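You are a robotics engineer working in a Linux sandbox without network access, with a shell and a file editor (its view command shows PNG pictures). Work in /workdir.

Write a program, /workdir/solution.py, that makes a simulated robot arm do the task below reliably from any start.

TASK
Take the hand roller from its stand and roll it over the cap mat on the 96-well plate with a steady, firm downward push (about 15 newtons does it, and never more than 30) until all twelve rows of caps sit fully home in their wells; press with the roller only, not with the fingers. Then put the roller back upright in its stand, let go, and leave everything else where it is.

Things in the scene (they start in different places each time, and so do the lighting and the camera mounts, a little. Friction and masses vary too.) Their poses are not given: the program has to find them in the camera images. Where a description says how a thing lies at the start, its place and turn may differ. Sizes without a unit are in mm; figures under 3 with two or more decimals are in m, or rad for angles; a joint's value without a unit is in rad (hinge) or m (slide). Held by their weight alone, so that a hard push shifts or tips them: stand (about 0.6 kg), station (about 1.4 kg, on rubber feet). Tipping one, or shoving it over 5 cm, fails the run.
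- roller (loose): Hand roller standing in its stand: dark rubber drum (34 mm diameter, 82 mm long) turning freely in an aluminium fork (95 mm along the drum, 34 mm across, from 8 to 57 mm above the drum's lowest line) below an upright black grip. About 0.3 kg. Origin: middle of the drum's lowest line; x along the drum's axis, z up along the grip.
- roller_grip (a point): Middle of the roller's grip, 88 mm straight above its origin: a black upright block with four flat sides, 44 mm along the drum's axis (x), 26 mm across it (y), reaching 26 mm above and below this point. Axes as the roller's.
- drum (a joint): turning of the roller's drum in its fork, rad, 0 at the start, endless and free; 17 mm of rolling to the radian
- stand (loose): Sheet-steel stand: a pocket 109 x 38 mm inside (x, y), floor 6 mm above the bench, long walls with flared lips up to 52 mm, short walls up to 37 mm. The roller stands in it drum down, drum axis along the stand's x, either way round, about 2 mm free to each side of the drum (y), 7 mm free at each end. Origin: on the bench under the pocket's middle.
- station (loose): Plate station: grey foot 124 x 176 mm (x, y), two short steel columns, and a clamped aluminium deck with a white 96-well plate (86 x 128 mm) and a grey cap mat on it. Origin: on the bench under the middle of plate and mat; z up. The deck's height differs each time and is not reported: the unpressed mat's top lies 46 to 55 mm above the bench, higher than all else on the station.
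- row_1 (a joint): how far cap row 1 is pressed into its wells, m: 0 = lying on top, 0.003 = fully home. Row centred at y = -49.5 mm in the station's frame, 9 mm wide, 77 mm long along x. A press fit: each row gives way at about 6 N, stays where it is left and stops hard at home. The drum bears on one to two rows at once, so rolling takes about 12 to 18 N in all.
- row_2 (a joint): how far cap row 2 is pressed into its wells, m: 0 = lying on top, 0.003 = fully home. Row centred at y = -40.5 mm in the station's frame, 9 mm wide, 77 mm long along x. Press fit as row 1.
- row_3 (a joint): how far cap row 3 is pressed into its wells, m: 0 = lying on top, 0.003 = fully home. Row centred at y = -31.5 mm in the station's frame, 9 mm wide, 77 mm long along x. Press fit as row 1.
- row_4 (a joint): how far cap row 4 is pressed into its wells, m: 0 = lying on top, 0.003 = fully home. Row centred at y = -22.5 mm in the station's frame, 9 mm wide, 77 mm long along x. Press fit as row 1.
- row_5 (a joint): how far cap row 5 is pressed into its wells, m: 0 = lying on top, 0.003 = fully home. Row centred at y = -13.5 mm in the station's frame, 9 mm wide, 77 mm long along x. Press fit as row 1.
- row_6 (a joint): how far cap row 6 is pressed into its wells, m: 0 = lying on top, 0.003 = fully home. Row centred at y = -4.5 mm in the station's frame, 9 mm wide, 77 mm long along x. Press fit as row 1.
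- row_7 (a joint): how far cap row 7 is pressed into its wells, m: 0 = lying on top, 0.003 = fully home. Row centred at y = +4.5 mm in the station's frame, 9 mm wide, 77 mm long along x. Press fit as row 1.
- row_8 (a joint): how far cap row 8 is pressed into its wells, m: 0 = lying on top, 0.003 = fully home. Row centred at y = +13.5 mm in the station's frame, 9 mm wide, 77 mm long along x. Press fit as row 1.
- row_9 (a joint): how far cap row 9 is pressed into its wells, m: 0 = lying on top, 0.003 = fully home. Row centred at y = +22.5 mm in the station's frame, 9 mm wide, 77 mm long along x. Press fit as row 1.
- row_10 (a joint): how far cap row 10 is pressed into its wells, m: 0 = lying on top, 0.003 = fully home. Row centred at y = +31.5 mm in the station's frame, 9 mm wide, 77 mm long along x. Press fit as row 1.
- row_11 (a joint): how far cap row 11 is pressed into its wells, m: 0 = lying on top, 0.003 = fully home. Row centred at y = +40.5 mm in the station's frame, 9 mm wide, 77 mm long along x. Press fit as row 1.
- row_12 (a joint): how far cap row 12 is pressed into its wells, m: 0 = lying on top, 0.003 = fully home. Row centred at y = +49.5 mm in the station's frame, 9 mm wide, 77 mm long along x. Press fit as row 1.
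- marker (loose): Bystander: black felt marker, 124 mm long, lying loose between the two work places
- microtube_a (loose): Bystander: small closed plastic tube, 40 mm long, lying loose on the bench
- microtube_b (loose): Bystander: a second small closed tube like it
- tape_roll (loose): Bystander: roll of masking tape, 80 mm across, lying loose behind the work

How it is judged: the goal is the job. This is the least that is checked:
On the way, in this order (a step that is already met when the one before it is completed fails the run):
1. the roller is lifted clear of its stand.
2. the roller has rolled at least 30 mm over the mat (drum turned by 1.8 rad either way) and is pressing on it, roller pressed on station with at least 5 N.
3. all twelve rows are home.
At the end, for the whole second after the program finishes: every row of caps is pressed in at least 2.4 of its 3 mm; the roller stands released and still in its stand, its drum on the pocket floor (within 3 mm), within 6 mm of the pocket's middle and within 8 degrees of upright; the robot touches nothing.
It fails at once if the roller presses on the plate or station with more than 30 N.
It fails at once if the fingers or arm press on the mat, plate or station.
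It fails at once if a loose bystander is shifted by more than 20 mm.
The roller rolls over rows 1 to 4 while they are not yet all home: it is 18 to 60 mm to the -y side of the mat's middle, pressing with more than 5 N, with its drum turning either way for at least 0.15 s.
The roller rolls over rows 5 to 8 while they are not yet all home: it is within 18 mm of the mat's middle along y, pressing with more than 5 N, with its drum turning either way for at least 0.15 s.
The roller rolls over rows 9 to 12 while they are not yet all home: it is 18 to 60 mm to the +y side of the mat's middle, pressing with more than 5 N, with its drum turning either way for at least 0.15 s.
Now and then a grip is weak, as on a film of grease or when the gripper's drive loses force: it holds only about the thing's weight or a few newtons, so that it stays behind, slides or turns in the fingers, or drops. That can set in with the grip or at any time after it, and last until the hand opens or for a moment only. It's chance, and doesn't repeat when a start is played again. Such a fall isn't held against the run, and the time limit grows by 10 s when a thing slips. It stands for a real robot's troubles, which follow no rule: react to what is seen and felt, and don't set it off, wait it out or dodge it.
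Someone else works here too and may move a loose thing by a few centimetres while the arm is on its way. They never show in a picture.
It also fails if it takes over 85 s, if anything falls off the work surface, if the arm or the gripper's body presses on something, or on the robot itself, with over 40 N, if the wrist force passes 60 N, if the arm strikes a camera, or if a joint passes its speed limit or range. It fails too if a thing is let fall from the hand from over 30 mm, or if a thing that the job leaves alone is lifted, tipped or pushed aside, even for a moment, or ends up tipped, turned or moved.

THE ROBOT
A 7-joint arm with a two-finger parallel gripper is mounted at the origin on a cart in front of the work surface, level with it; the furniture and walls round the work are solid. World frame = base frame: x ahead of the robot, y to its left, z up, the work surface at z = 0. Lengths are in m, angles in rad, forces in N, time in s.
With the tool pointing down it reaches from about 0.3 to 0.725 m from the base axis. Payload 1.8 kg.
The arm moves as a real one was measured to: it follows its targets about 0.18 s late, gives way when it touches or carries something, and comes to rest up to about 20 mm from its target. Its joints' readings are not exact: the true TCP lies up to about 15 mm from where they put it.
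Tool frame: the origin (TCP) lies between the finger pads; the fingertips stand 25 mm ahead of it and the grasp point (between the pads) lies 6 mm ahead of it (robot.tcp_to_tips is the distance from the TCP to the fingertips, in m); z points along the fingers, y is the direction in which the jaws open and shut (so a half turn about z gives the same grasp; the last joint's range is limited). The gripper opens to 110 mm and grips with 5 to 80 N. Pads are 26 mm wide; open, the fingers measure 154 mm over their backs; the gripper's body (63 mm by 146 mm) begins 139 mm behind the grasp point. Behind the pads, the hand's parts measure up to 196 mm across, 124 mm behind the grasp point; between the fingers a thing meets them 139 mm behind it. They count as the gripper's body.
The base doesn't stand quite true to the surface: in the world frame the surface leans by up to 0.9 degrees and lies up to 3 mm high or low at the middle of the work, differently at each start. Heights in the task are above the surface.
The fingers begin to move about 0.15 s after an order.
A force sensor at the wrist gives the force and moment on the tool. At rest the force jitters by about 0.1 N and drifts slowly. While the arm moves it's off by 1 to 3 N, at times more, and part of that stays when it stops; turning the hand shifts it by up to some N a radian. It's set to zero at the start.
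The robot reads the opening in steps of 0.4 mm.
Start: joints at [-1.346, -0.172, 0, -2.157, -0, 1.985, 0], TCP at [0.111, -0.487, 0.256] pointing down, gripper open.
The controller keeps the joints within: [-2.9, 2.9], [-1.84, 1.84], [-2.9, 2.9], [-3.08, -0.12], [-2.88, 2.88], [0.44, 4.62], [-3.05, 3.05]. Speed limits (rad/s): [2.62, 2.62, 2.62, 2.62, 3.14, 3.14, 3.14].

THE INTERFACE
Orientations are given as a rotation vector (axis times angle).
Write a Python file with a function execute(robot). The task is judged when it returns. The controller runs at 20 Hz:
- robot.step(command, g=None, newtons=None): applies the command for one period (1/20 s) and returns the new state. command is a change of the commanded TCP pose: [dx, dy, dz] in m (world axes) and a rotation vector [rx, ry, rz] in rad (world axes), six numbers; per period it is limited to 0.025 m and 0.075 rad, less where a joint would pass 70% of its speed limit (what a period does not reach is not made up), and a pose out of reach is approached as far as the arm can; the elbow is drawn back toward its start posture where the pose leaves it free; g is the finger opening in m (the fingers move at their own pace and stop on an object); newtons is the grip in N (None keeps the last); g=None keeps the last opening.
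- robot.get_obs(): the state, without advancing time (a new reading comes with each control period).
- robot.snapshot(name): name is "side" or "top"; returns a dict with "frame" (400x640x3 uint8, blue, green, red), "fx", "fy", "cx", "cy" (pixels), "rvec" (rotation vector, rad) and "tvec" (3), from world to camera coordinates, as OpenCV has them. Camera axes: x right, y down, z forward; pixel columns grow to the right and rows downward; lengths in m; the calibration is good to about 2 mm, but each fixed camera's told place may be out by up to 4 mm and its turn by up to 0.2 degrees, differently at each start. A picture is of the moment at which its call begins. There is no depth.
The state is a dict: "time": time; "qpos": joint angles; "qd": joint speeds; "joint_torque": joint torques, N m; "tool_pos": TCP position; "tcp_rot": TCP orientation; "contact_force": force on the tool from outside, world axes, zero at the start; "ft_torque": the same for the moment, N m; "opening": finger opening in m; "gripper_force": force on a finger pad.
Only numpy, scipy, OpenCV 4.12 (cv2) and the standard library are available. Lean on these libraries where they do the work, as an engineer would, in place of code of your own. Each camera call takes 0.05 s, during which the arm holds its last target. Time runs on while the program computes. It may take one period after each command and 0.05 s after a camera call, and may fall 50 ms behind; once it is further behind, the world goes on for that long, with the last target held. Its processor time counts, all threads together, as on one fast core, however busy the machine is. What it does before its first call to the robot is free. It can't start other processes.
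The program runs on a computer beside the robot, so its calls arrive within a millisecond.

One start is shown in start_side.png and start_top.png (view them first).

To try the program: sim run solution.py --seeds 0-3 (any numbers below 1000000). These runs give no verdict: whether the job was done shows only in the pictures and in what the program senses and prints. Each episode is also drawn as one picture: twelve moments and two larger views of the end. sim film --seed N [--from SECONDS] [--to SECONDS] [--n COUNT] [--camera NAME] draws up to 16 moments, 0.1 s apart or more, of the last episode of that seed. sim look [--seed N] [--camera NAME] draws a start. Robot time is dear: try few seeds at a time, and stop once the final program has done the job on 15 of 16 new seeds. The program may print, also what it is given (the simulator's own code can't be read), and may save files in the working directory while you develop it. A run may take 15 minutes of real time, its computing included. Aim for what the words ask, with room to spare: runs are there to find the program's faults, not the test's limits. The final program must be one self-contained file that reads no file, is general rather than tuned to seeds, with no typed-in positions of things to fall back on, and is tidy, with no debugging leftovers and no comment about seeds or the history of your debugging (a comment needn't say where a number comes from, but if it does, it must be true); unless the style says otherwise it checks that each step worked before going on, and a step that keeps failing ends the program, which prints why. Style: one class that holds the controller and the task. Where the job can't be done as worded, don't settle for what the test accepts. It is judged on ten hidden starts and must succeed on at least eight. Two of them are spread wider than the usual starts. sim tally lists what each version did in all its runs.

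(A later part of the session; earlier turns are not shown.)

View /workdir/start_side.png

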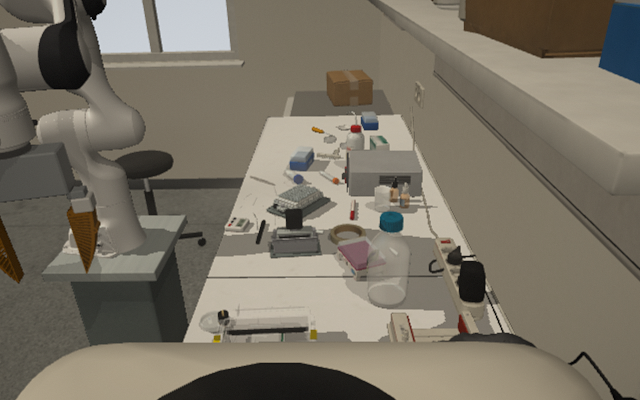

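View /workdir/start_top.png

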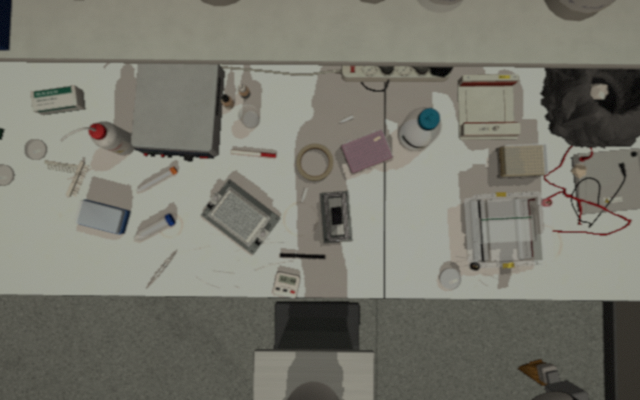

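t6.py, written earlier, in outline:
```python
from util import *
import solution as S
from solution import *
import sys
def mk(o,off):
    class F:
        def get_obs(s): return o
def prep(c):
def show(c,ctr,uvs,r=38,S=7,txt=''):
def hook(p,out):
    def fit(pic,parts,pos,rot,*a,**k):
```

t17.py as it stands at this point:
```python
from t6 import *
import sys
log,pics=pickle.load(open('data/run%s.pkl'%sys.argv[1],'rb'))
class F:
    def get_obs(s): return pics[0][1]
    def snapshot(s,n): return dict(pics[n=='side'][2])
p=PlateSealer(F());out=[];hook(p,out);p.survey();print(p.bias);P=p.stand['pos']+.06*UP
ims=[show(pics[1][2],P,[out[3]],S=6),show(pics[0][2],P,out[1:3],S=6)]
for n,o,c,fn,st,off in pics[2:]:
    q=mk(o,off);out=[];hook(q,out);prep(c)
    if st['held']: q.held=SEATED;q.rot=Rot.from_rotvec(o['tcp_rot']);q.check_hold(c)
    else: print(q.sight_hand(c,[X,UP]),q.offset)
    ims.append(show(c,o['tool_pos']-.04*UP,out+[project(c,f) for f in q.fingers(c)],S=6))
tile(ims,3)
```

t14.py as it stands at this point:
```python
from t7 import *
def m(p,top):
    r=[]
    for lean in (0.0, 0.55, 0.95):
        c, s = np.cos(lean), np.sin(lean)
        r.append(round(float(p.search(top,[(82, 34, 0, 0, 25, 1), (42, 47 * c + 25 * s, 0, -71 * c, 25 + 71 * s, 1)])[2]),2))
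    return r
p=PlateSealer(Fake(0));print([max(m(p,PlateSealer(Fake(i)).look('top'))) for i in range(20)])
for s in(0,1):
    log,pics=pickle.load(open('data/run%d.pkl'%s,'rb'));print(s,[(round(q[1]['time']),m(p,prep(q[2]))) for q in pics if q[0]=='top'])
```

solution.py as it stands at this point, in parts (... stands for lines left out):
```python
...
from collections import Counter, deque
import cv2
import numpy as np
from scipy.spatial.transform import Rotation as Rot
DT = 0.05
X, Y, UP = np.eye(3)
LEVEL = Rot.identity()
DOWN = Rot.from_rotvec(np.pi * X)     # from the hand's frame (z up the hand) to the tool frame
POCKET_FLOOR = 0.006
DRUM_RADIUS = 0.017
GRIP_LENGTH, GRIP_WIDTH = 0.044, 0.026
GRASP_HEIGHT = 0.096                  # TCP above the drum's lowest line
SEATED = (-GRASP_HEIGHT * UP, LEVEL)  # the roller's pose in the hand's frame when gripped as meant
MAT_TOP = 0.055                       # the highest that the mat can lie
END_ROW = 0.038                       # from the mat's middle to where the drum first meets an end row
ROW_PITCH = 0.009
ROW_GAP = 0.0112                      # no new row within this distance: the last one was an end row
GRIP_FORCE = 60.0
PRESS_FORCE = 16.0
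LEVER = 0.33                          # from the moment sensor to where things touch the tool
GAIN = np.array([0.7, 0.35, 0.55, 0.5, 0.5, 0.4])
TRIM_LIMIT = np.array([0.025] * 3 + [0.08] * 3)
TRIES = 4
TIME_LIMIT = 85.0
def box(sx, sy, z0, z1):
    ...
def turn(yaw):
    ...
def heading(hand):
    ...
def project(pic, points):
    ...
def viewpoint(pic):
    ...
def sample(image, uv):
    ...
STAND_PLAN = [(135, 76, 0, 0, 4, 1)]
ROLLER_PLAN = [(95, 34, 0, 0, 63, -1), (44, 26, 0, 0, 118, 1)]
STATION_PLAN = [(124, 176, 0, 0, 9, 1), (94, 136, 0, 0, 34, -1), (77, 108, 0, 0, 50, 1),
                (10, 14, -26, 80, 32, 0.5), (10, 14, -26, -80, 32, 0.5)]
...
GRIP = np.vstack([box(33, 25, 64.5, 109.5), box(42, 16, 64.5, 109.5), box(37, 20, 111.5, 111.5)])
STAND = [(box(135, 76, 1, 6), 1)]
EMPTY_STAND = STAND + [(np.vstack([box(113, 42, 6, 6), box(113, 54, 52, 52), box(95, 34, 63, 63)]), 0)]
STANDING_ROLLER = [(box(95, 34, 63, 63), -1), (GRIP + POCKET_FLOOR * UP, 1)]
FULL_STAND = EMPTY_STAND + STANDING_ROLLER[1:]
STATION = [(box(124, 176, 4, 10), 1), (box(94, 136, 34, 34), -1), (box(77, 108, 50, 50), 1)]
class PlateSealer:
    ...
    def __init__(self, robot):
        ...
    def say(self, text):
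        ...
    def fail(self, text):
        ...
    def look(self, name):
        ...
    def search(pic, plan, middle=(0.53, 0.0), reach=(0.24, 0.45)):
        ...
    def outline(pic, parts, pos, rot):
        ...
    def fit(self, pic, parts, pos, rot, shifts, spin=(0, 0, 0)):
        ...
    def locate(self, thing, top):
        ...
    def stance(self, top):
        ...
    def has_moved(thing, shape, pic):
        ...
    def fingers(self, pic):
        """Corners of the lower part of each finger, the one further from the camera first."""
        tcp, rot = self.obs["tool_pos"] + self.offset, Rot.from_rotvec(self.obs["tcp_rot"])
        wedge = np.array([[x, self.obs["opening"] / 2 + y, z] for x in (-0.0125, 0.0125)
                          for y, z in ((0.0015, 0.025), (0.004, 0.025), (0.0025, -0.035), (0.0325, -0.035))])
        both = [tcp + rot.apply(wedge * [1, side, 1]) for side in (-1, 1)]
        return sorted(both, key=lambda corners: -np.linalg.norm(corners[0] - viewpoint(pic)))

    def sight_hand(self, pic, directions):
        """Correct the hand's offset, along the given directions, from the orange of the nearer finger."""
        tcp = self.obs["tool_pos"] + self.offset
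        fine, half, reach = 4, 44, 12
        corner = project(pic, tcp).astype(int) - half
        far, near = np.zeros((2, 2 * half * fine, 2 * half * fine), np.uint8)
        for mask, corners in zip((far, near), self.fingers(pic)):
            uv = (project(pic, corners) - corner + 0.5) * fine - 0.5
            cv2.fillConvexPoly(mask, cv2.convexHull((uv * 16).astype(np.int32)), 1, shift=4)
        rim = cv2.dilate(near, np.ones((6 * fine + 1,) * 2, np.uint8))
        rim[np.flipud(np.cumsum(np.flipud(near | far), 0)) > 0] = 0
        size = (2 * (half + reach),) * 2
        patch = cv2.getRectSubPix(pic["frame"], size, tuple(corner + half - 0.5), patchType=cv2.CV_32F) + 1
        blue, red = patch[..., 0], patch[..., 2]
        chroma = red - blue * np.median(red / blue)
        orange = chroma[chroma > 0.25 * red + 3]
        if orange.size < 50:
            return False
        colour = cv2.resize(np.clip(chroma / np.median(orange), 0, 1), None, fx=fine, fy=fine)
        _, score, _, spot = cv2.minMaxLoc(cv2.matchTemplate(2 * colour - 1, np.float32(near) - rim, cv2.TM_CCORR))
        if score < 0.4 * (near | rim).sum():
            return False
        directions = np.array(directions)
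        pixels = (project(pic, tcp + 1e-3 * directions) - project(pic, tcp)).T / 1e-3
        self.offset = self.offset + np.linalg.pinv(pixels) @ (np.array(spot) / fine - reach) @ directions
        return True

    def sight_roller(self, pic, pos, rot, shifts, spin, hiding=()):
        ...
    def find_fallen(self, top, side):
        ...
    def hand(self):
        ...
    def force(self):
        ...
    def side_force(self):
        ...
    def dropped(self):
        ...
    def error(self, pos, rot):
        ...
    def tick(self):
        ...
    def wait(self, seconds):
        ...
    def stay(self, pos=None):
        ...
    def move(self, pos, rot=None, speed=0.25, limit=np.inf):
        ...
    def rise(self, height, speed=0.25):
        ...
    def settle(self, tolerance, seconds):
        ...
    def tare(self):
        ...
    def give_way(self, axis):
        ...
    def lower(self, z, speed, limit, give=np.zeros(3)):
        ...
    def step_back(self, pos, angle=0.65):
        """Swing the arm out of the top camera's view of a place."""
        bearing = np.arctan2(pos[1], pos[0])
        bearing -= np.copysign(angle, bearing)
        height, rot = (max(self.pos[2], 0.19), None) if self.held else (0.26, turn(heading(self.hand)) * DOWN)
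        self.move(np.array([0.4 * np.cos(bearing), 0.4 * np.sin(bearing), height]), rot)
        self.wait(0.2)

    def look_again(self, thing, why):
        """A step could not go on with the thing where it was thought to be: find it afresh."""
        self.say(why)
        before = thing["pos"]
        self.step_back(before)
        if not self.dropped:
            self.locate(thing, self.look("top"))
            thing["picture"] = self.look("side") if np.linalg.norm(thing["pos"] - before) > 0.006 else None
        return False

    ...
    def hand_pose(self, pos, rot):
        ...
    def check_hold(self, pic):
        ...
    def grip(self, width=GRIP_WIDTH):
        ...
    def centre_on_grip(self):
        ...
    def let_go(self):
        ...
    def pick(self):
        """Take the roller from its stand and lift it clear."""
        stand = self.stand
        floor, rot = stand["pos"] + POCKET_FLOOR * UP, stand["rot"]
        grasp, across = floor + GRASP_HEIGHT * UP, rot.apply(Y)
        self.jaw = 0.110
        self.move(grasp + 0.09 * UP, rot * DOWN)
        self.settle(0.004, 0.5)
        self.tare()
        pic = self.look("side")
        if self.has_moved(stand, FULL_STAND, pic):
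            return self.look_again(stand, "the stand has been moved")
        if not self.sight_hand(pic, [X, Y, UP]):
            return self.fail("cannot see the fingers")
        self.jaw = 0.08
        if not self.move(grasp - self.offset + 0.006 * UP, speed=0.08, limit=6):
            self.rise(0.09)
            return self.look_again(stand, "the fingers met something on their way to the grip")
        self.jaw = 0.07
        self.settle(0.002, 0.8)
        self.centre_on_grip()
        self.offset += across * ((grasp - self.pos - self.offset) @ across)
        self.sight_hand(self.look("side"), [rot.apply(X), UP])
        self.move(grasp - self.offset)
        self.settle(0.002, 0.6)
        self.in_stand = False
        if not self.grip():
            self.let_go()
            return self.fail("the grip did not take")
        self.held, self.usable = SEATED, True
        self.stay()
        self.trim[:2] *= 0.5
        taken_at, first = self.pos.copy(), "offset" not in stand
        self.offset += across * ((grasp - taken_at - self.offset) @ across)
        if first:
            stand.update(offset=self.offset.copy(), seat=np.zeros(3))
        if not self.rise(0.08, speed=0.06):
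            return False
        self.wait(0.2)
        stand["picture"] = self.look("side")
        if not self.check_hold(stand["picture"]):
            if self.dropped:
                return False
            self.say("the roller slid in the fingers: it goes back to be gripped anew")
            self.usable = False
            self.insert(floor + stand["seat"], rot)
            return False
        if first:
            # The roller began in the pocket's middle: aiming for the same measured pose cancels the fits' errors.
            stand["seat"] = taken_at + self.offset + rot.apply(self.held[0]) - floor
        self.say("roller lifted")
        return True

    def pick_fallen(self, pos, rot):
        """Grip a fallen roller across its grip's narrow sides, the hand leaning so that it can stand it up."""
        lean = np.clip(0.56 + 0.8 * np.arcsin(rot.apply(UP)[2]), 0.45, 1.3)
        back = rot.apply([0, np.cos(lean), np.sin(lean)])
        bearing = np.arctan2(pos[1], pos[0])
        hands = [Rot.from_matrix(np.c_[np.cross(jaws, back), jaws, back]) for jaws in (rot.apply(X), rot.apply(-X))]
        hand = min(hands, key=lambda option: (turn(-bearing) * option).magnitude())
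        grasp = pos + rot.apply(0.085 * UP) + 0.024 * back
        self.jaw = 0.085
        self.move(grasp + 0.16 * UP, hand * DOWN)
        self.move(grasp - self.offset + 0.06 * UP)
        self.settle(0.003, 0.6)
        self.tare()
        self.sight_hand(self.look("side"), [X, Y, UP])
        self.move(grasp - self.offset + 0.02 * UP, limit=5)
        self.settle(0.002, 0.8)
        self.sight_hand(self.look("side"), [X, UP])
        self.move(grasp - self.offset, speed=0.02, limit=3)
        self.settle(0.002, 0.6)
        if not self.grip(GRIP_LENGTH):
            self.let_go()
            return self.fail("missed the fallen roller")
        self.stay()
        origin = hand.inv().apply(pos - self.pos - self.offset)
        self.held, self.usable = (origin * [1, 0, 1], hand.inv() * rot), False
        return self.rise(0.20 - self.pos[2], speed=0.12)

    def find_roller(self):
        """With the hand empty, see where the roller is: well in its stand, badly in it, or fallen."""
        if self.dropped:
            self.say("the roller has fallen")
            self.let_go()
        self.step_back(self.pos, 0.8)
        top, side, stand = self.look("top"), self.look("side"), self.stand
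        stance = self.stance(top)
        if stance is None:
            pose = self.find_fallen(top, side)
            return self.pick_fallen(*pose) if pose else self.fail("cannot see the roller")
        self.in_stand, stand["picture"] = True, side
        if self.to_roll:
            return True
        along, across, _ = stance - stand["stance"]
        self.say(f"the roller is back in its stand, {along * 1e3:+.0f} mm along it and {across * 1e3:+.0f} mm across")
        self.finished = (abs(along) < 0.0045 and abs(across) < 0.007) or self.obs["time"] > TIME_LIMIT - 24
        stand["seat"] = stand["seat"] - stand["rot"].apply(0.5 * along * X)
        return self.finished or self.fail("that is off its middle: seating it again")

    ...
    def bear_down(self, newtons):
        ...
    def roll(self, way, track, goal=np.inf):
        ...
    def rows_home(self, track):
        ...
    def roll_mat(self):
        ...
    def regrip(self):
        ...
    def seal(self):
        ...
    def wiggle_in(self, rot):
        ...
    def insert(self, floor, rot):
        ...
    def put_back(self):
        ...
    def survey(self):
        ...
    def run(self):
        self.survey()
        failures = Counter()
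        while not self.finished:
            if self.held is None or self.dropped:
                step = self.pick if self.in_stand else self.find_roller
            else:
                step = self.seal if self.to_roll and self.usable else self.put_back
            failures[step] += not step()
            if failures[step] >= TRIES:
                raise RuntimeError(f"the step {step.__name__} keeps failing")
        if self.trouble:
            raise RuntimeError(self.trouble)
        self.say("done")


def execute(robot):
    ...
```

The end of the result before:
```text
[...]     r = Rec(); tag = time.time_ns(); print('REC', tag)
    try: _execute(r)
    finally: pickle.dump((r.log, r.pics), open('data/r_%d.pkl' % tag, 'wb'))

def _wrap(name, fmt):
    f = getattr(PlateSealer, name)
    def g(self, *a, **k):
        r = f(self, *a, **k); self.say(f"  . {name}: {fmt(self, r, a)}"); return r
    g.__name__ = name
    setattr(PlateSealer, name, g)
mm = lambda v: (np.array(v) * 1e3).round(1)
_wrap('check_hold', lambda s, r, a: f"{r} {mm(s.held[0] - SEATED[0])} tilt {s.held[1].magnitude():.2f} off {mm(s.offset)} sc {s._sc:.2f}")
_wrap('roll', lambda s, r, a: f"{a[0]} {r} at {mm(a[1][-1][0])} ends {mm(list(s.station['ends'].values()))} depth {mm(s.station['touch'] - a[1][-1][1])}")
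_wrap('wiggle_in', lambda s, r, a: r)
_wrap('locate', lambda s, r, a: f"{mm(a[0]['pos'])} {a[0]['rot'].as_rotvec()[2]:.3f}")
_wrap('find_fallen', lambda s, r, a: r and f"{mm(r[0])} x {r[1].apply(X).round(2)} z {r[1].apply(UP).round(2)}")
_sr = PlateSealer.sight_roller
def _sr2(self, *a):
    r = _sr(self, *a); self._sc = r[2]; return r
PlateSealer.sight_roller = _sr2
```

```bash
cd /workdir && cp solution.py sol_v2.py && cat > t18.py <<'E'
from t6 import *
import glob
ims=[]
for s in (207,20,23,102):
    log,pics=pickle.load(open('data/run%d.pkl'%s,'rb'))
    for n,o,c,fn,st,off in [p for p in pics[2:] if p[0]=='side'][:3]:
        u,v=project(c,o['tool_pos']).astype(int)
        patch=cv2.getRectSubPix(c['frame'],(80,80),(u-.5,v-.5),patchType=cv2.CV_32F)+1
        b,g,r=np.moveaxis(patch,-1,0)
        ch=r-b*np.median(r/b)
        a=np.clip(ch/np.median(ch[ch>.25*r+3]),0,1)
        ra=np.clip(ch/(r+15)/.6,0,1)
        row=np.hstack([patch.clip(0,255),np.dstack([a*255]*3),np.dstack([ra*255]*3)]).astype(np.uint8)
        ims.append(cv2.resize(row,None,fx=2.6,fy=2.6,interpolation=cv2.INTER_NEAREST))
tile(ims,3)
E
python3 t18.py
```

View /workdir/pics/z.png

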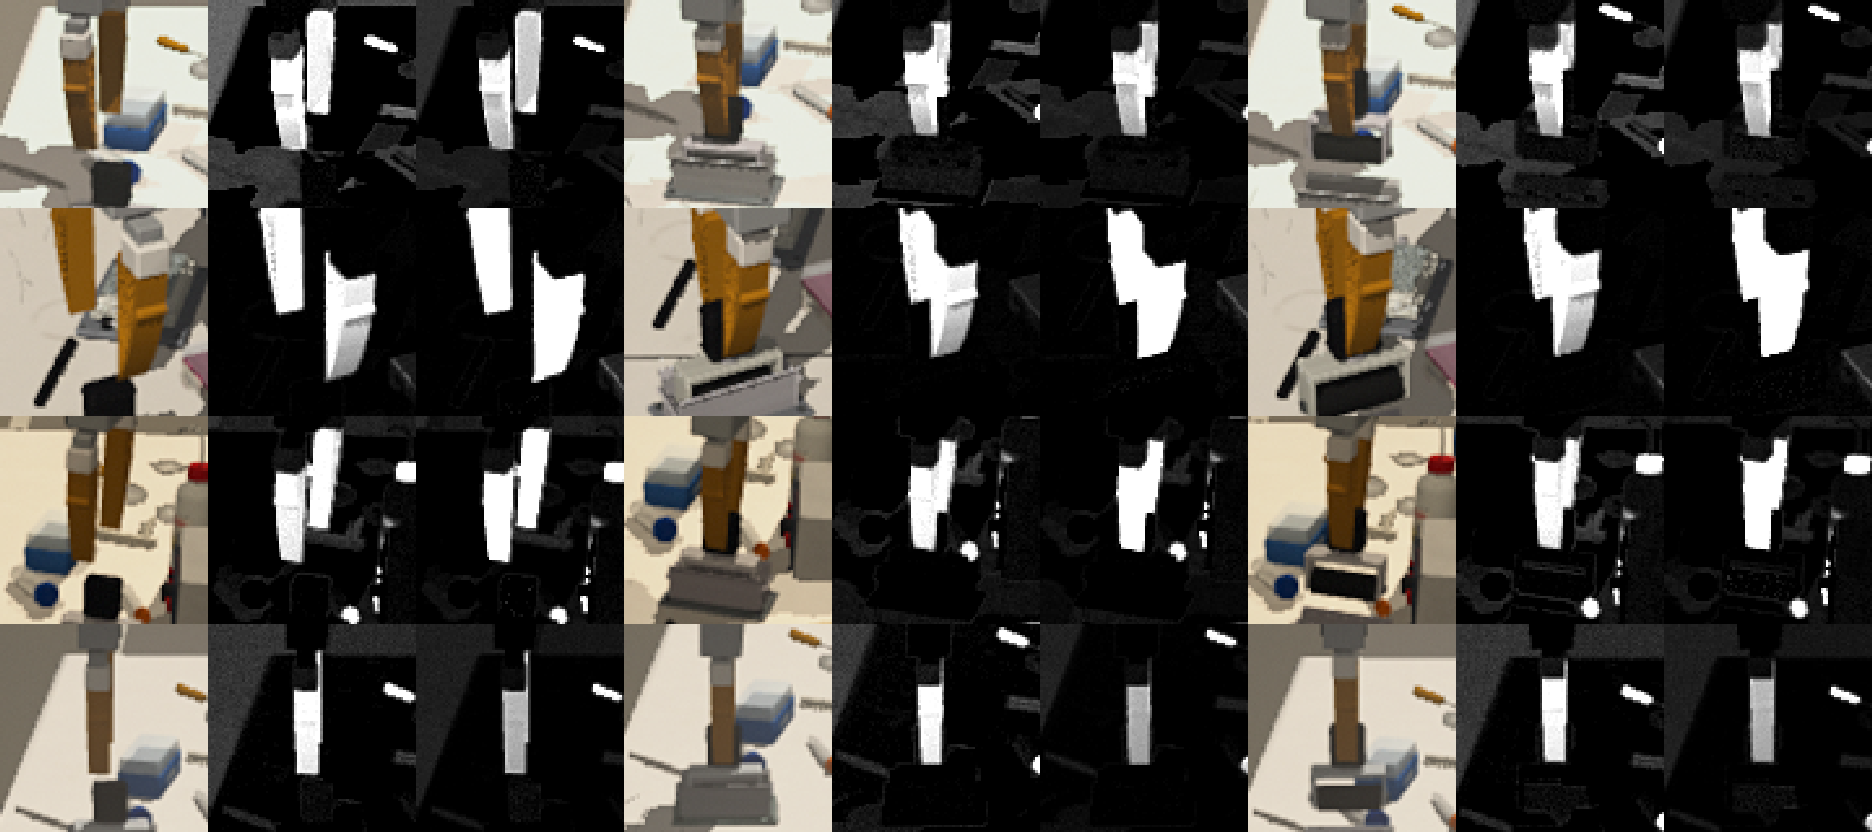

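```bash
cd /workdir && cat > t19.py <<'E'
from t6 import *
log,pics=pickle.load(open('data/run207.pkl','rb'))
ims=[]
mt=cv2.matchTemplate
def spy(a,b,m):
    r=mt(a,b,m);spot=cv2.minMaxLoc(r)[3]
    im=np.dstack([(a+1)*100]*3);h=b.shape[0]
    sub=im[spot[1]:spot[1]+h,spot[0]:spot[0]+h];sub[...,2]+=50*(b>0);sub[...,0]+=100*(b<0)
    rr=cv2.resize((r-r.min())/np.ptp(r)*255,a.shape[::-1])
    ims.extend([im.clip(0,255).astype(np.uint8),np.dstack([rr]*3).astype(np.uint8)]);print(spot,r.max(),r[48,48]);return r
cv2.matchTemplate=spy
for n,o,c,fn,st,off in [p for p in pics[2:] if p[0]=='side'][:4]:
    q=mk(o,off);print(fn,off,q.sight_hand(c,[X,UP]),q.offset)
tile(ims,4)
E
python3 t19.py
```

View /workdir/pics/z.png

```text
(34, 52) 4496.8726 1344.1663
pick [0. 0. 0.] True [-0.01059547  0.         -0.00301614]
(44, 10) 2964.614 2893.6003
pick [-0.01048969 -0.0016019  -0.0024124 ] True [-0.01230034 -0.0016019   0.02940347]
(52, 85) 3738.4377 3432.09
pick [-0.01256417 -0.00250434  0.02924881] True [-0.01076162 -0.00250434 -0.00031008]
```

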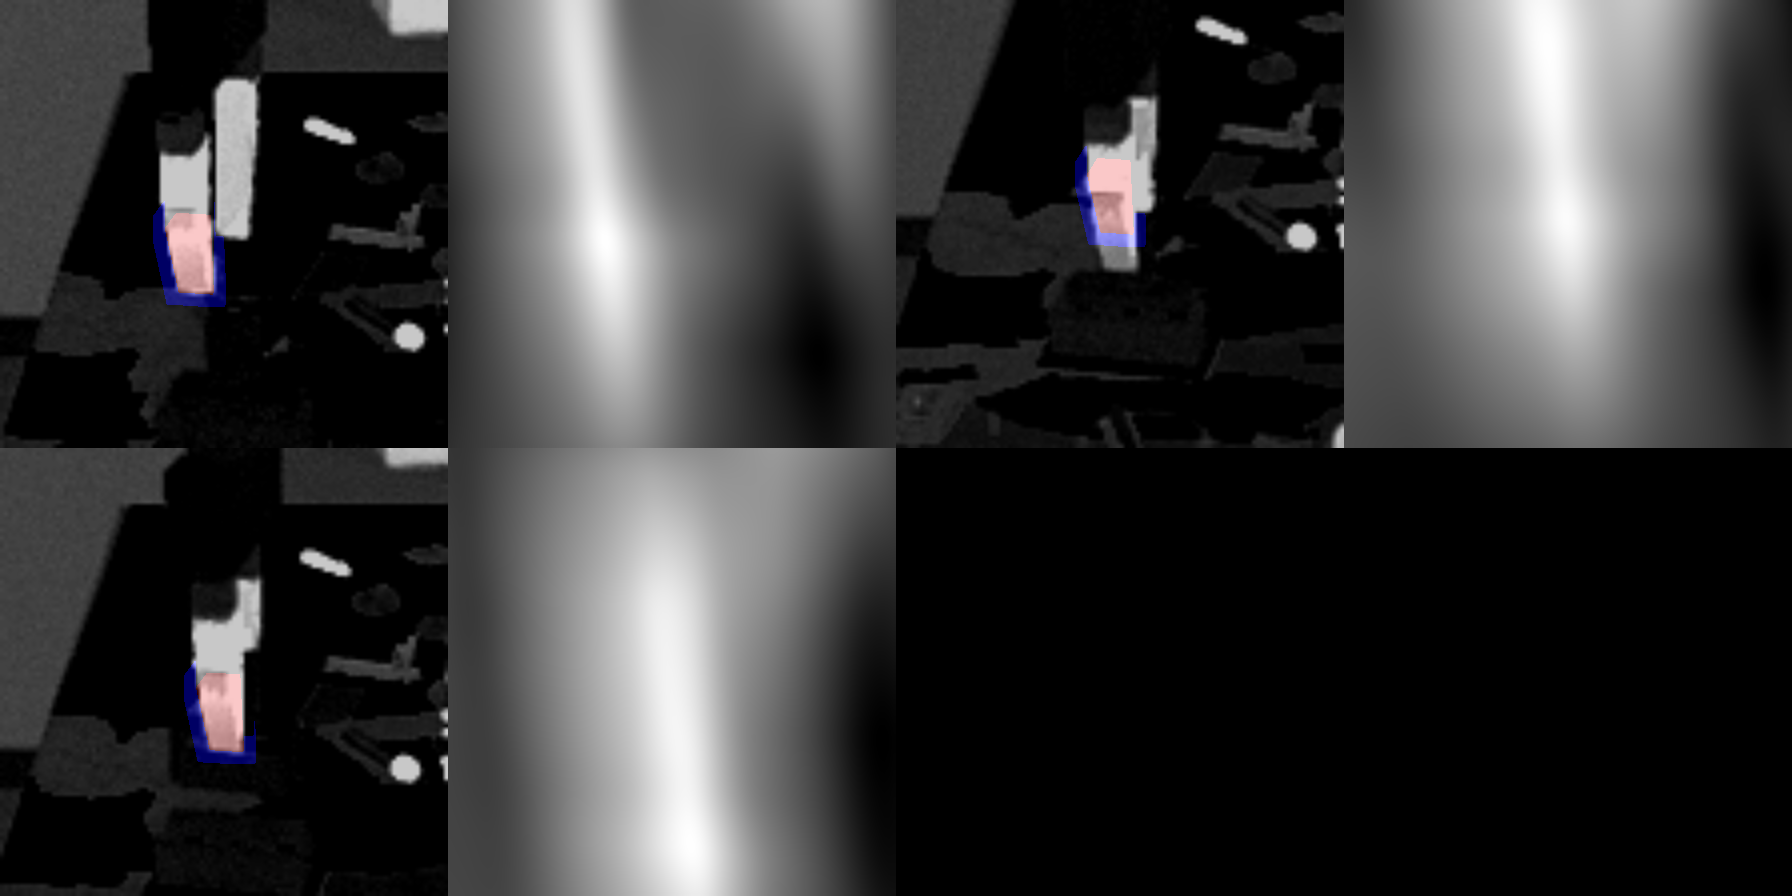

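```bash
cd /workdir && cat > t20.py <<'E'
from t6 import *
import glob
def sh(self,pic,pct,deep,wt):
        tcp = self.obs["tool_pos"] + self.offset
        fine, half, reach = 4, 44, 12
        corner = project(pic, tcp).astype(int) - half
        far, near = np.zeros((2, 2 * half * fine, 2 * half * fine), np.uint8)
        for mask, corners in zip((far, near), self.fingers(pic)):
            uv = (project(pic, corners) - corner + 0.5) * fine - 0.5
            cv2.fillConvexPoly(mask, cv2.convexHull((uv * 16).astype(np.int32)), 1, shift=4)
        rim = cv2.dilate(near, np.ones(((3+deep) * fine + 1, 6 * fine + 1), np.uint8), anchor=(3*fine,deep*fine))
        rim[np.flipud(np.cumsum(np.flipud(near | far), 0)) > 0] = 0
        size = (2 * (half + reach),) * 2
        patch = cv2.getRectSubPix(pic["frame"], size, tuple(corner + half - 0.5), patchType=cv2.CV_32F) + 1
        blue, red = patch[..., 0], patch[..., 2]
        chroma = red - blue * np.median(red / blue)
        orange = chroma[chroma > 0.25 * red + 3]
        colour = cv2.resize(np.clip(chroma / np.percentile(orange,pct), 0, 1).astype(np.float32), None, fx=fine, fy=fine)
        r=cv2.matchTemplate(2 * colour - 1, np.float32(near) - rim, cv2.TM_CCORR)
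        _, score, _, spot = cv2.minMaxLoc(r)
        y,x=np.mgrid[:r.shape[0],:r.shape[1]]
        second=r[np.hypot(x-spot[0],y-spot[1])>4*fine].max()
        return np.array(spot)/fine-reach, score/(near|rim).sum(), (score-second)/near.sum()
V=[(50,3,1),(25,3,1),(50,8,1),(25,8,1),(20,10,1),(10,8,1)]
R={v:[] for v in V};names=[]
for f in sorted(glob.glob('data/run*.pkl')):
    log,pics=pickle.load(open(f,'rb'))
    for k,p in enumerate(pics[2:]):
        if len(p)<6: continue
        n,o,c,fn,st,off=p
        if n!='side' or fn in('look_again','find_roller','has_moved','survey'): continue
        q=mk(o,off);names.append((f,k,fn))
        for v in V:
            a,b,m=sh(q,c,*v);R[v].append((*a,b,m))
ref=np.array(R[V[0]])
print(len(names))
for v in V:
    r=np.array(R[v]);d=r[:,:2]-ref[:,:2]
    print(v,'score min',r[:,2].min().round(2),'margin',np.percentile(r[:,3],[0,2,10,50]).round(3),'diff med',np.median(d,0),np.percentile(abs(d),95,axis=0))
    print('   ',[(names[i],d[i]) for i in np.where(abs(d).max(1)>1.1)[0]])
r=np.array(R[V[3]])
for i in np.argsort(r[:,3])[:5]: print(names[i],r[i])
E
python3 t20.py
```

```text
205
(50, 3, 1) score min 0.58 margin [0.02  0.063 0.119 0.193] diff med [0. 0.] [0. 0.]
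    []
(25, 3, 1) score min 0.65 margin [0.073 0.108 0.18  0.222] diff med [0. 0.] [0.25 0.5 ]
    [(('data/run207.pkl', 1, 'pick'), array([0.75, 9.25]))]
(50, 8, 1) score min 0.65 margin [0.082 0.121 0.147 0.236] diff med [0. 0.] [0.   0.25]
    [(('data/run207.pkl', 1, 'pick'), array([1.  , 9.25]))]
(25, 8, 1) score min 0.62 margin [0.014 0.139 0.197 0.254] diff med [0.   0.25] [0.25 0.5 ]
    [(('data/run207.pkl', 1, 'pick'), array([0.75, 9.25])), (('data/run8.pkl', 1, 'locate'), array([0.  , 1.75]))]
(20, 10, 1) score min 0.62 margin [0.014 0.137 0.203 0.259] diff med [0.   0.25] [0.25 0.5 ]
    [(('data/run207.pkl', 1, 'pick'), array([0.75, 9.25])), (('data/run8.pkl', 1, 'locate'), array([-12.5, -13. ])), (('data/run9.pkl', 1, 'locate'), array([0. , 1.5]))]
(10, 8, 1) score min 0.62 margin [0.021 0.134 0.196 0.264] diff med [0.   0.25] [0.25 0.75]
    [(('data/run1.pkl', 9, 'put_back'), array([-0.25,  1.25])), (('data/run207.pkl', 1, 'pick'), array([0.75, 9.25])), (('data/run8.pkl', 1, 'locate'), array([-12.5 , -12.75])), (('data/run9.pkl', 1, 'locate'), array([0. , 1.5]))]
('data/run8.pkl', 1, 'locate') [3.         3.75       0.61530304 0.01409521]
('data/run9.pkl', 1, 'locate') [1.75       1.5        0.71707536 0.09865799]
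('data/run11.pkl', 1, 'locate') [2.75       0.5        0.79823143 0.13235177]
('data/run22.pkl', 0, 'pick') [-2.5        -0.25        0.76168648  0.13699341]
('data/run10.pkl', 1, 'locate') [ 3.25       -1.75        0.8733      0.13732269]
```

```bash
cd /workdir && python3 - <<'E'
s=open('solution.py').read()
def rep(a,b):
    global s
    assert s.count(a)==1,a
    s=s.replace(a,b)
rep('''    def sight_hand(self, pic, directions):
        """Correct the hand's offset, along the given directions, from the orange of the nearer finger."""
        tcp = self.obs["tool_pos"] + self.offset
        fine, half, reach = 4, 44, 12
''','''    def sight_hand(self, pic, directions, reach=12):
        """Correct the hand's offset, along the given directions, from the orange of the nearer finger.

        The finger is sought within reach pixels, as a patch of orange with none beside it or below its tip.
        """
        tcp = self.obs["tool_pos"] + self.offset
        fine, half = 4, 44
''')
rep('''        rim = cv2.dilate(near, np.ones((6 * fine + 1,) * 2, np.uint8))
''','''        rim = cv2.dilate(near, np.ones((11 * fine + 1, 6 * fine + 1), np.uint8), anchor=(3 * fine, 8 * fine))
''')
rep('''np.clip(chroma / np.median(orange), 0, 1)''','''np.clip(chroma / float(np.percentile(orange, 30)), 0, 1)''')
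rep('''        self.sight_hand(self.look("side"), [rot.apply(X), UP])
        self.move(grasp - self.offset)
''','''        self.sight_hand(self.look("side"), [rot.apply(X), UP], reach=3)
        self.move(grasp - self.offset, limit=6)
''')
rep('''self.sight_hand(self.look("side"), [X, UP])''','''self.sight_hand(self.look("side"), [X, UP], reach=4)''')
open('solution.py','w').write(s)
E
python3 t17.py 207; awk 'length>120' solution.py
python3 - <<'E'
import pickle,glob,numpy as np,sys
sys.path.insert(0,'/workdir')
from t6 import *
for f in sorted(glob.glob('/workdir/data/run*.pkl')):
    log,pics=pickle.load(open(f,'rb'))
    ps=[p for p in pics if p[0]=='side' and p[3]=='pick']
    if len(ps)>=3 and len(ps[1])==6:
        n,o,c,fn,st,off=ps[1];q=mk(o,off);a=q.sight_hand(c,[X,UP],3);r=mk(o,off);r.sight_hand(c,[X,UP])
        print(f[-10:],a,((q.offset-off)*1e3).round(1),((r.offset-off)*1e3).round(1))
E
```

```text
[0.00174971 0.         0.00290996]
True [-0.01059547  0.         -0.00301614]
True [-0.01122431 -0.0016019  -0.00156511]
a/run0.pkl True [ 0.8  0.  -0.9] [ 0.8  0.  -0.9]
a/run1.pkl True [-3.3  0.  -8.3] [-3.3  0.  -9. ]
/run10.pkl True [1.6 0.  0.9] [1.6 0.  0.9]
run102.pkl True [-0.9  0.  -3.6] [-0.9  0.  -3.6]
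/run11.pkl True [-0.9  0.  -1.8] [-0.9  0.  -1.8]
a/run2.pkl True [-0.8  0.   0. ] [-0.8  0.   0. ]
/run20.pkl True [ 1.1  0.  -0.7] [ 1.1  0.  -0.7]
run207.pkl True [-0.7  0.   0.8] [-0.7  0.   0.8]
/run21.pkl True [-1.7  0.  -5. ] [-1.7  0.  -5. ]
/run22.pkl True [ 0.5  0.  -2.1] [ 0.5  0.  -2.1]
/run23.pkl True [-0.8  0.  -0.9] [-0.7  0.  -1.7]
/run24.pkl True [-6.5  0.  -8.3] [ -5.9   0.  -11.1]
/run25.pkl True [0.8 0.  1.6] [0.8 0.  1.6]
/run26.pkl True [-0.6  0.  -3.4] [-0.6  0.  -3.4]
/run27.pkl True [-1.8  0.  -0.1] [-1.8  0.  -0.1]
a/run3.pkl True [-1.8  0.  -0.8] [-1.8  0.  -0.8]
a/run4.pkl True [0. 0. 0.] [0. 0. 0.]
a/run5.pkl True [ 0.6  0.  -0.7] [-0.   0.  -0.7]
a/run6.pkl True [ 0.8  0.  -1.8] [ 0.8  0.  -1.8]
a/run7.pkl True [-0.6  0.  -0. ] [-0.6  0.  -0. ]
a/run8.pkl True [ 0.8  0.  -0.9] [ 0.8  0.  -0.9]
a/run9.pkl True [-0.5  0.   2.1] [-0.5  0.   2.1]
```

```bash
cd /workdir && sed -i 's/reach=3)/reach=6)/; s/reach=4)/reach=6)/' solution.py && grep -n "reach=6" solution.py && sim run solution.py --seeds 207 && sim run solution.py --seeds 300-307 | tee fin1.log
```

```text
512:        self.sight_hand(self.look("side"), [rot.apply(X), UP], reach=6)
559:        self.sight_hand(self.look("side"), [X, UP], reach=6)
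seed 207: ran (43.25 s, 0.3 s of it while the program computed)
  peaks (forces smoothed over 0.04 s; joint_speed as a share of its limit): {'wrist_N': 15.41, 'joint_speed': 0.28}; upsets: ['station was moved 16 mm at 12.2 s']
  printed:
    [ 11.0 s] roller lifted
    [ 13.3 s] the station has been moved
    [ 29.8 s] all twelve rows are home
    [ 41.9 s] the roller is back in its stand, -0 mm along it and +1 mm across
    [ 41.9 s] done
seed 207 drawn, picture: /workdir/pics/film_76_207.png
1 run
seed 300: ran (42.7 s, 0.3 s of it while the program computed)
  peaks (forces smoothed over 0.04 s; joint_speed as a share of its limit): {'wrist_N': 14.44, 'joint_speed': 0.43}; upsets: ['station was moved 15 mm at 11.8 s']
  printed:
    [ 10.6 s] roller lifted
    [ 12.7 s] the station has been moved
    [ 29.7 s] all twelve rows are home
    [ 41.3 s] the roller is back in its stand, +0 mm along it and -0 mm across
    [ 41.3 s] done
seed 301: ran (42.6 s, 0.3 s of it while the program computed)
  peaks (forces smoothed over 0.04 s; joint_speed as a share of its limit): {'wrist_N': 15.45, 'joint_speed': 0.23}; upsets: ['station was moved 23 mm at 11.4 s']
  printed:
    [ 10.1 s] roller lifted
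    [ 12.6 s] the station has been moved
    [ 29.4 s] all twelve rows are home
    [ 41.2 s] the roller is back in its stand, -0 mm along it and -2 mm across
    [ 41.2 s] done
seed 302: ran (41.92 s, 0.32 s of it while the program computed)
  peaks (forces smoothed over 0.04 s; joint_speed as a share of its limit): {'wrist_N': 17.71, 'joint_speed': 0.25}; upsets: ['station was moved 35 mm at 11.1 s']
  printed:
    [ 10.2 s] roller lifted
    [ 12.2 s] the station has been moved
    [ 29.0 s] all twelve rows are home
    [ 40.5 s] the roller is back in its stand, +0 mm along it and +1 mm across
    [ 40.5 s] done
seed 303: ran (38.15 s, 0.3 s of it while the program computed)
  peaks (forces smoothed over 0.04 s; joint_speed as a share of its limit): {'wrist_N': 15.87, 'joint_speed': 0.47}
  printed:
    [ 10.2 s] roller lifted
    [ 24.9 s] all twelve rows are home
    [ 36.8 s] the roller is back in its stand, +1 mm along it and +3 mm across
    [ 36.8 s] done
seed 304: ran (38.64 s, 0.29 s of it while the program computed)
  peaks (forces smoothed over 0.04 s; joint_speed as a share of its limit): {'wrist_N': 15.83, 'joint_speed': 0.31}
  printed:
    [ 11.0 s] roller lifted
    [ 25.3 s] all twelve rows are home
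    [ 37.2 s] the roller is back in its stand, -0 mm along it and +1 mm across
    [ 37.2 s] done
seed 305: ran (41.84 s, 0.29 s of it while the program computed)
  peaks (forces smoothed over 0.04 s; joint_speed as a share of its limit): {'wrist_N': 15.22, 'joint_speed': 0.22}; upsets: ['station was moved 32 mm at 11.3 s']
  printed:
    [ 10.3 s] roller lifted
    [ 12.6 s] the station has been moved
    [ 28.9 s] all twelve rows are home
    [ 40.4 s] the roller is back in its stand, -0 mm along it and -1 mm across
    [ 40.4 s] done
seed 306: ran (43.02 s, 0.32 s of it while the program computed)
  peaks (forces smoothed over 0.04 s; joint_speed as a share of its limit): {'wrist_N': 15.1, 'joint_speed': 0.21}; upsets: ['station was moved 31 mm at 11.3 s']
  printed:
    [ 10.2 s] roller lifted
    [ 12.7 s] the station has been moved
    [ 28.9 s] all twelve rows are home
    [ 41.6 s] the roller is back in its stand, -1 mm along it and +0 mm across
    [ 41.6 s] done
seed 307: ran (39.14 s, 0.29 s of it while the program computed)
  peaks (forces smoothed over 0.04 s; joint_speed as a share of its limit): {'wrist_N': 15.25, 'joint_speed': 0.28}
  printed:
    [ 10.5 s] roller lifted
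    [ 26.1 s] all twelve rows are home
    [ 37.7 s] the roller is back in its stand, -0 mm along it and +3 mm across
    [ 37.7 s] done
seed 300 drawn, picture: /workdir/pics/film_84_300.png
seed 301 drawn, picture: /workdir/pics/film_84_301.png
seed 302 drawn, picture: /workdir/pics/film_84_302.png
seed 303 drawn, picture: /workdir/pics/film_84_303.png
seed 304 drawn, picture: /workdir/pics/film_84_304.png
seed 305 drawn, picture: /workdir/pics/film_84_305.png
seed 306 drawn, picture: /workdir/pics/film_84_306.png
seed 307 drawn, picture: /workdir/pics/film_84_307.png
8 run
```

```bash
cd /workdir && sim run solution.py --seeds 308-315 | tee fin2.log
```

View /workdir/pics/film_84_302.png

```text
seed 308: ran (47.35 s, 0.3 s of it while the program computed)
  peaks (forces smoothed over 0.04 s; joint_speed as a share of its limit): {'wrist_N': 15.6, 'joint_speed': 0.27}; upsets: ['station was moved 21 mm at 11.1 s']
  printed:
    [  9.8 s] roller lifted
    [ 12.3 s] the station has been moved
    [ 20.2 s] the grip is weak: gripping anew
    [ 33.9 s] all twelve rows are home
    [ 46.0 s] the roller is back in its stand, -0 mm along it and -1 mm across
    [ 46.0 s] done
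seed 309: ran (39.66 s, 0.31 s of it while the program computed)
  peaks (forces smoothed over 0.04 s; joint_speed as a share of its limit): {'wrist_N': 15.83, 'joint_speed': 0.31}
  printed:
    [ 10.8 s] roller lifted
    [ 26.4 s] all twelve rows are home
    [ 38.3 s] the roller is back in its stand, +0 mm along it and +2 mm across
    [ 38.3 s] done
seed 310: ran (40.17 s, 0.32 s of it while the program computed)
  peaks (forces smoothed over 0.04 s; joint_speed as a share of its limit): {'wrist_N': 15.4, 'joint_speed': 0.28}
  printed:
    [ 11.0 s] roller lifted
    [ 25.7 s] all twelve rows are home
    [ 38.8 s] the roller is back in its stand, -0 mm along it and -0 mm across
    [ 38.8 s] done
seed 311: ran (39.03 s, 0.28 s of it while the program computed)
  peaks (forces smoothed over 0.04 s; joint_speed as a share of its limit): {'wrist_N': 15.02, 'joint_speed': 0.41}
  printed:
    [ 11.1 s] roller lifted
    [ 25.5 s] all twelve rows are home
    [ 37.6 s] the roller is back in its stand, -0 mm along it and +1 mm across
    [ 37.6 s] done
seed 312: ran (41.65 s, 0.3 s of it while the program computed)
  peaks (forces smoothed over 0.04 s; joint_speed as a share of its limit): {'wrist_N': 15.8, 'joint_speed': 0.29}; upsets: ['station was moved 31 mm at 11.8 s']
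  printed:
    [ 10.3 s] roller lifted
    [ 12.8 s] the station has been moved
    [ 28.4 s] all twelve rows are home
    [ 40.2 s] the roller is back in its stand, +0 mm along it and +0 mm across
    [ 40.2 s] done
seed 313: ran (42.52 s, 0.32 s of it while the program computed)
  peaks (forces smoothed over 0.04 s; joint_speed as a share of its limit): {'wrist_N': 15.97, 'joint_speed': 0.25}; upsets: ['station was moved 16 mm at 1.9 s']
  printed:
    [ 10.8 s] roller lifted
    [ 13.1 s] the station has been moved
    [ 29.3 s] all twelve rows are home
    [ 41.1 s] the roller is back in its stand, +0 mm along it and -2 mm across
    [ 41.1 s] done
seed 314: ran (42.83 s, 0.33 s of it while the program computed)
  peaks (forces smoothed over 0.04 s; joint_speed as a share of its limit): {'wrist_N': 15.49, 'joint_speed': 0.22}; upsets: ['station was moved 18 mm at 10.6 s']
  printed:
    [  9.7 s] roller lifted
    [ 11.7 s] the station has been moved
    [ 28.5 s] all twelve rows are home
    [ 41.4 s] the roller is back in its stand, +0 mm along it and +3 mm across
    [ 41.4 s] done
seed 315: ran (38.23 s, 0.33 s of it while the program computed)
  peaks (forces smoothed over 0.04 s; joint_speed as a share of its limit): {'wrist_N': 16.55, 'joint_speed': 0.33}
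  printed:
    [ 10.3 s] roller lifted
    [ 25.1 s] all twelve rows are home
    [ 36.8 s] the roller is back in its stand, +1 mm along it and +1 mm across
    [ 36.8 s] done
seed 308 drawn, picture: /workdir/pics/film_92_308.png
seed 309 drawn, picture: /workdir/pics/film_92_309.png
seed 310 drawn, picture: /workdir/pics/film_92_310.png
seed 311 drawn, picture: /workdir/pics/film_92_311.png
seed 312 drawn, picture: /workdir/pics/film_92_312.png
seed 313 drawn, picture: /workdir/pics/film_92_313.png
seed 314 drawn, picture: /workdir/pics/film_92_314.png
seed 315 drawn, picture: /workdir/pics/film_92_315.png
8 run
```

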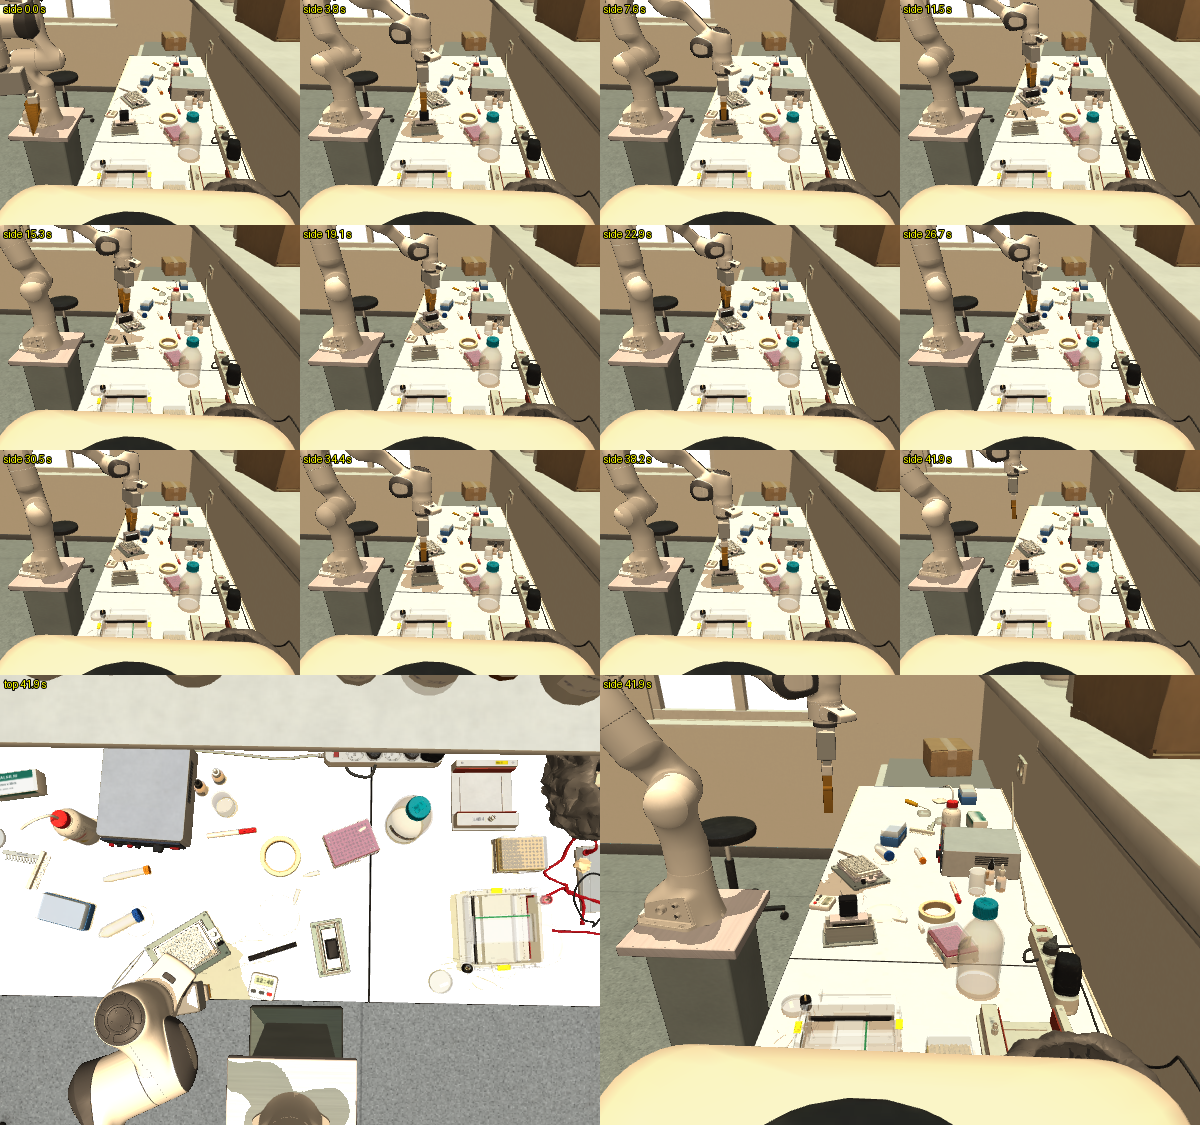

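View /workdir/pics/film_92_308.png

```bash
cd /workdir && sim tally; awk 'length>120' solution.py; grep -nE "seed|open\(|pickle|print\(|TODO" solution.py; python3 -m pyflakes solution.py 2>&1 | head -3; wc -l solution.py
```

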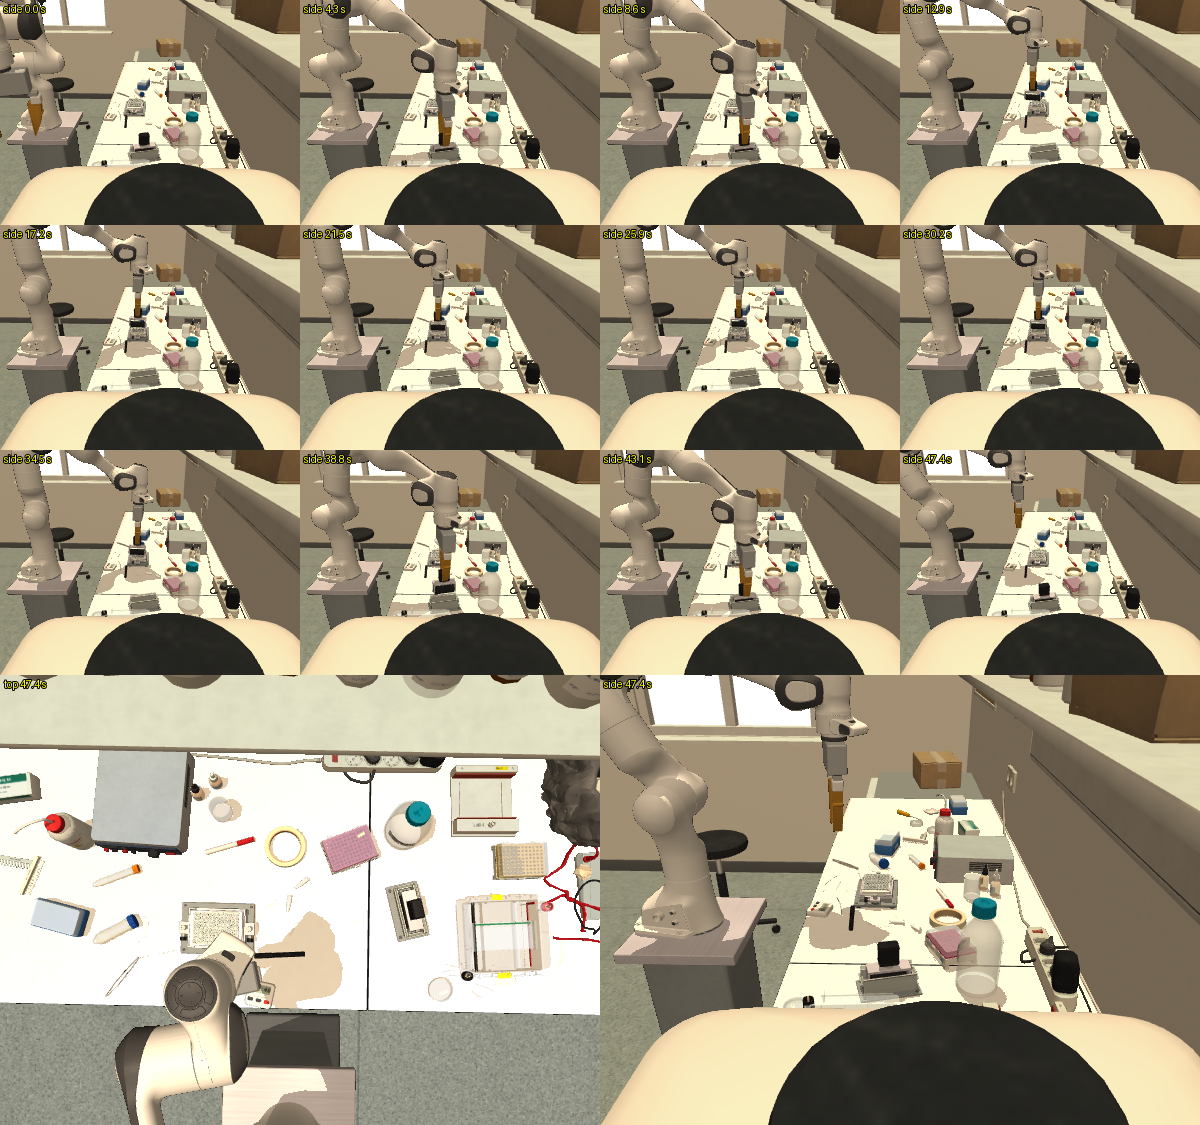

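```text
versions 1-6: 28 runs
version 7, dev.py: 4 runs, on seeds 0-3; peak wrist force 17 N, highest fall 0 mm, largest shift of a thing to be left alone 0 mm
version 8, dev.py: 8 runs, on seeds 4-11; peak wrist force 18 N, highest fall 0 mm, largest shift of a thing to be left alone 0 mm
version 9, dev.py: 3 runs, on seeds 5-7; peak wrist force 17 N, highest fall 0 mm, largest shift of a thing to be left alone 0 mm
version 10, dev.py: 2 runs, on seeds 0-1; peak wrist force 16 N, highest fall 11 mm, largest shift of a thing to be left alone 4 mm
version 11, dev.py: 2 runs, on seeds 1-2; peak wrist force 17 N, highest fall 11 mm, largest shift of a thing to be left alone 2 mm
version 12, dev.py: 2 runs, on seeds 3-4; peak wrist force 16 N, highest fall 82 mm, largest shift of a thing to be left alone 0 mm
version 13, dev.py: 8 runs, on seeds 20-27; peak wrist force 18 N, highest fall 0 mm, largest shift of a thing to be left alone 0 mm
version 14, solution.py: 8 runs, on seeds 100-107; peak wrist force 21 N, highest fall 0 mm, largest shift of a thing to be left alone 0 mm
version 15, dev.py: 1 runs, on seeds 102; peak wrist force 16 N, highest fall 0 mm, largest shift of a thing to be left alone 0 mm
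version 16, solution.py: 8 runs, on seeds 200-207; peak wrist force 17 N, highest fall 0 mm, largest shift of a thing to be left alone 0 mm
version 17, dev.py: 1 runs, on seeds 207; peak wrist force 13 N, highest fall 0 mm, largest shift of a thing to be left alone 0 mm
version 18, solution.py as it stands: 17 runs, on seeds 207,300-315; peak wrist force 18 N, highest fall 0 mm, largest shift of a thing to be left alone 0 mm
105:        print(f"[{self.obs['time']:5.1f} s] {text}")
822 solution.py
```

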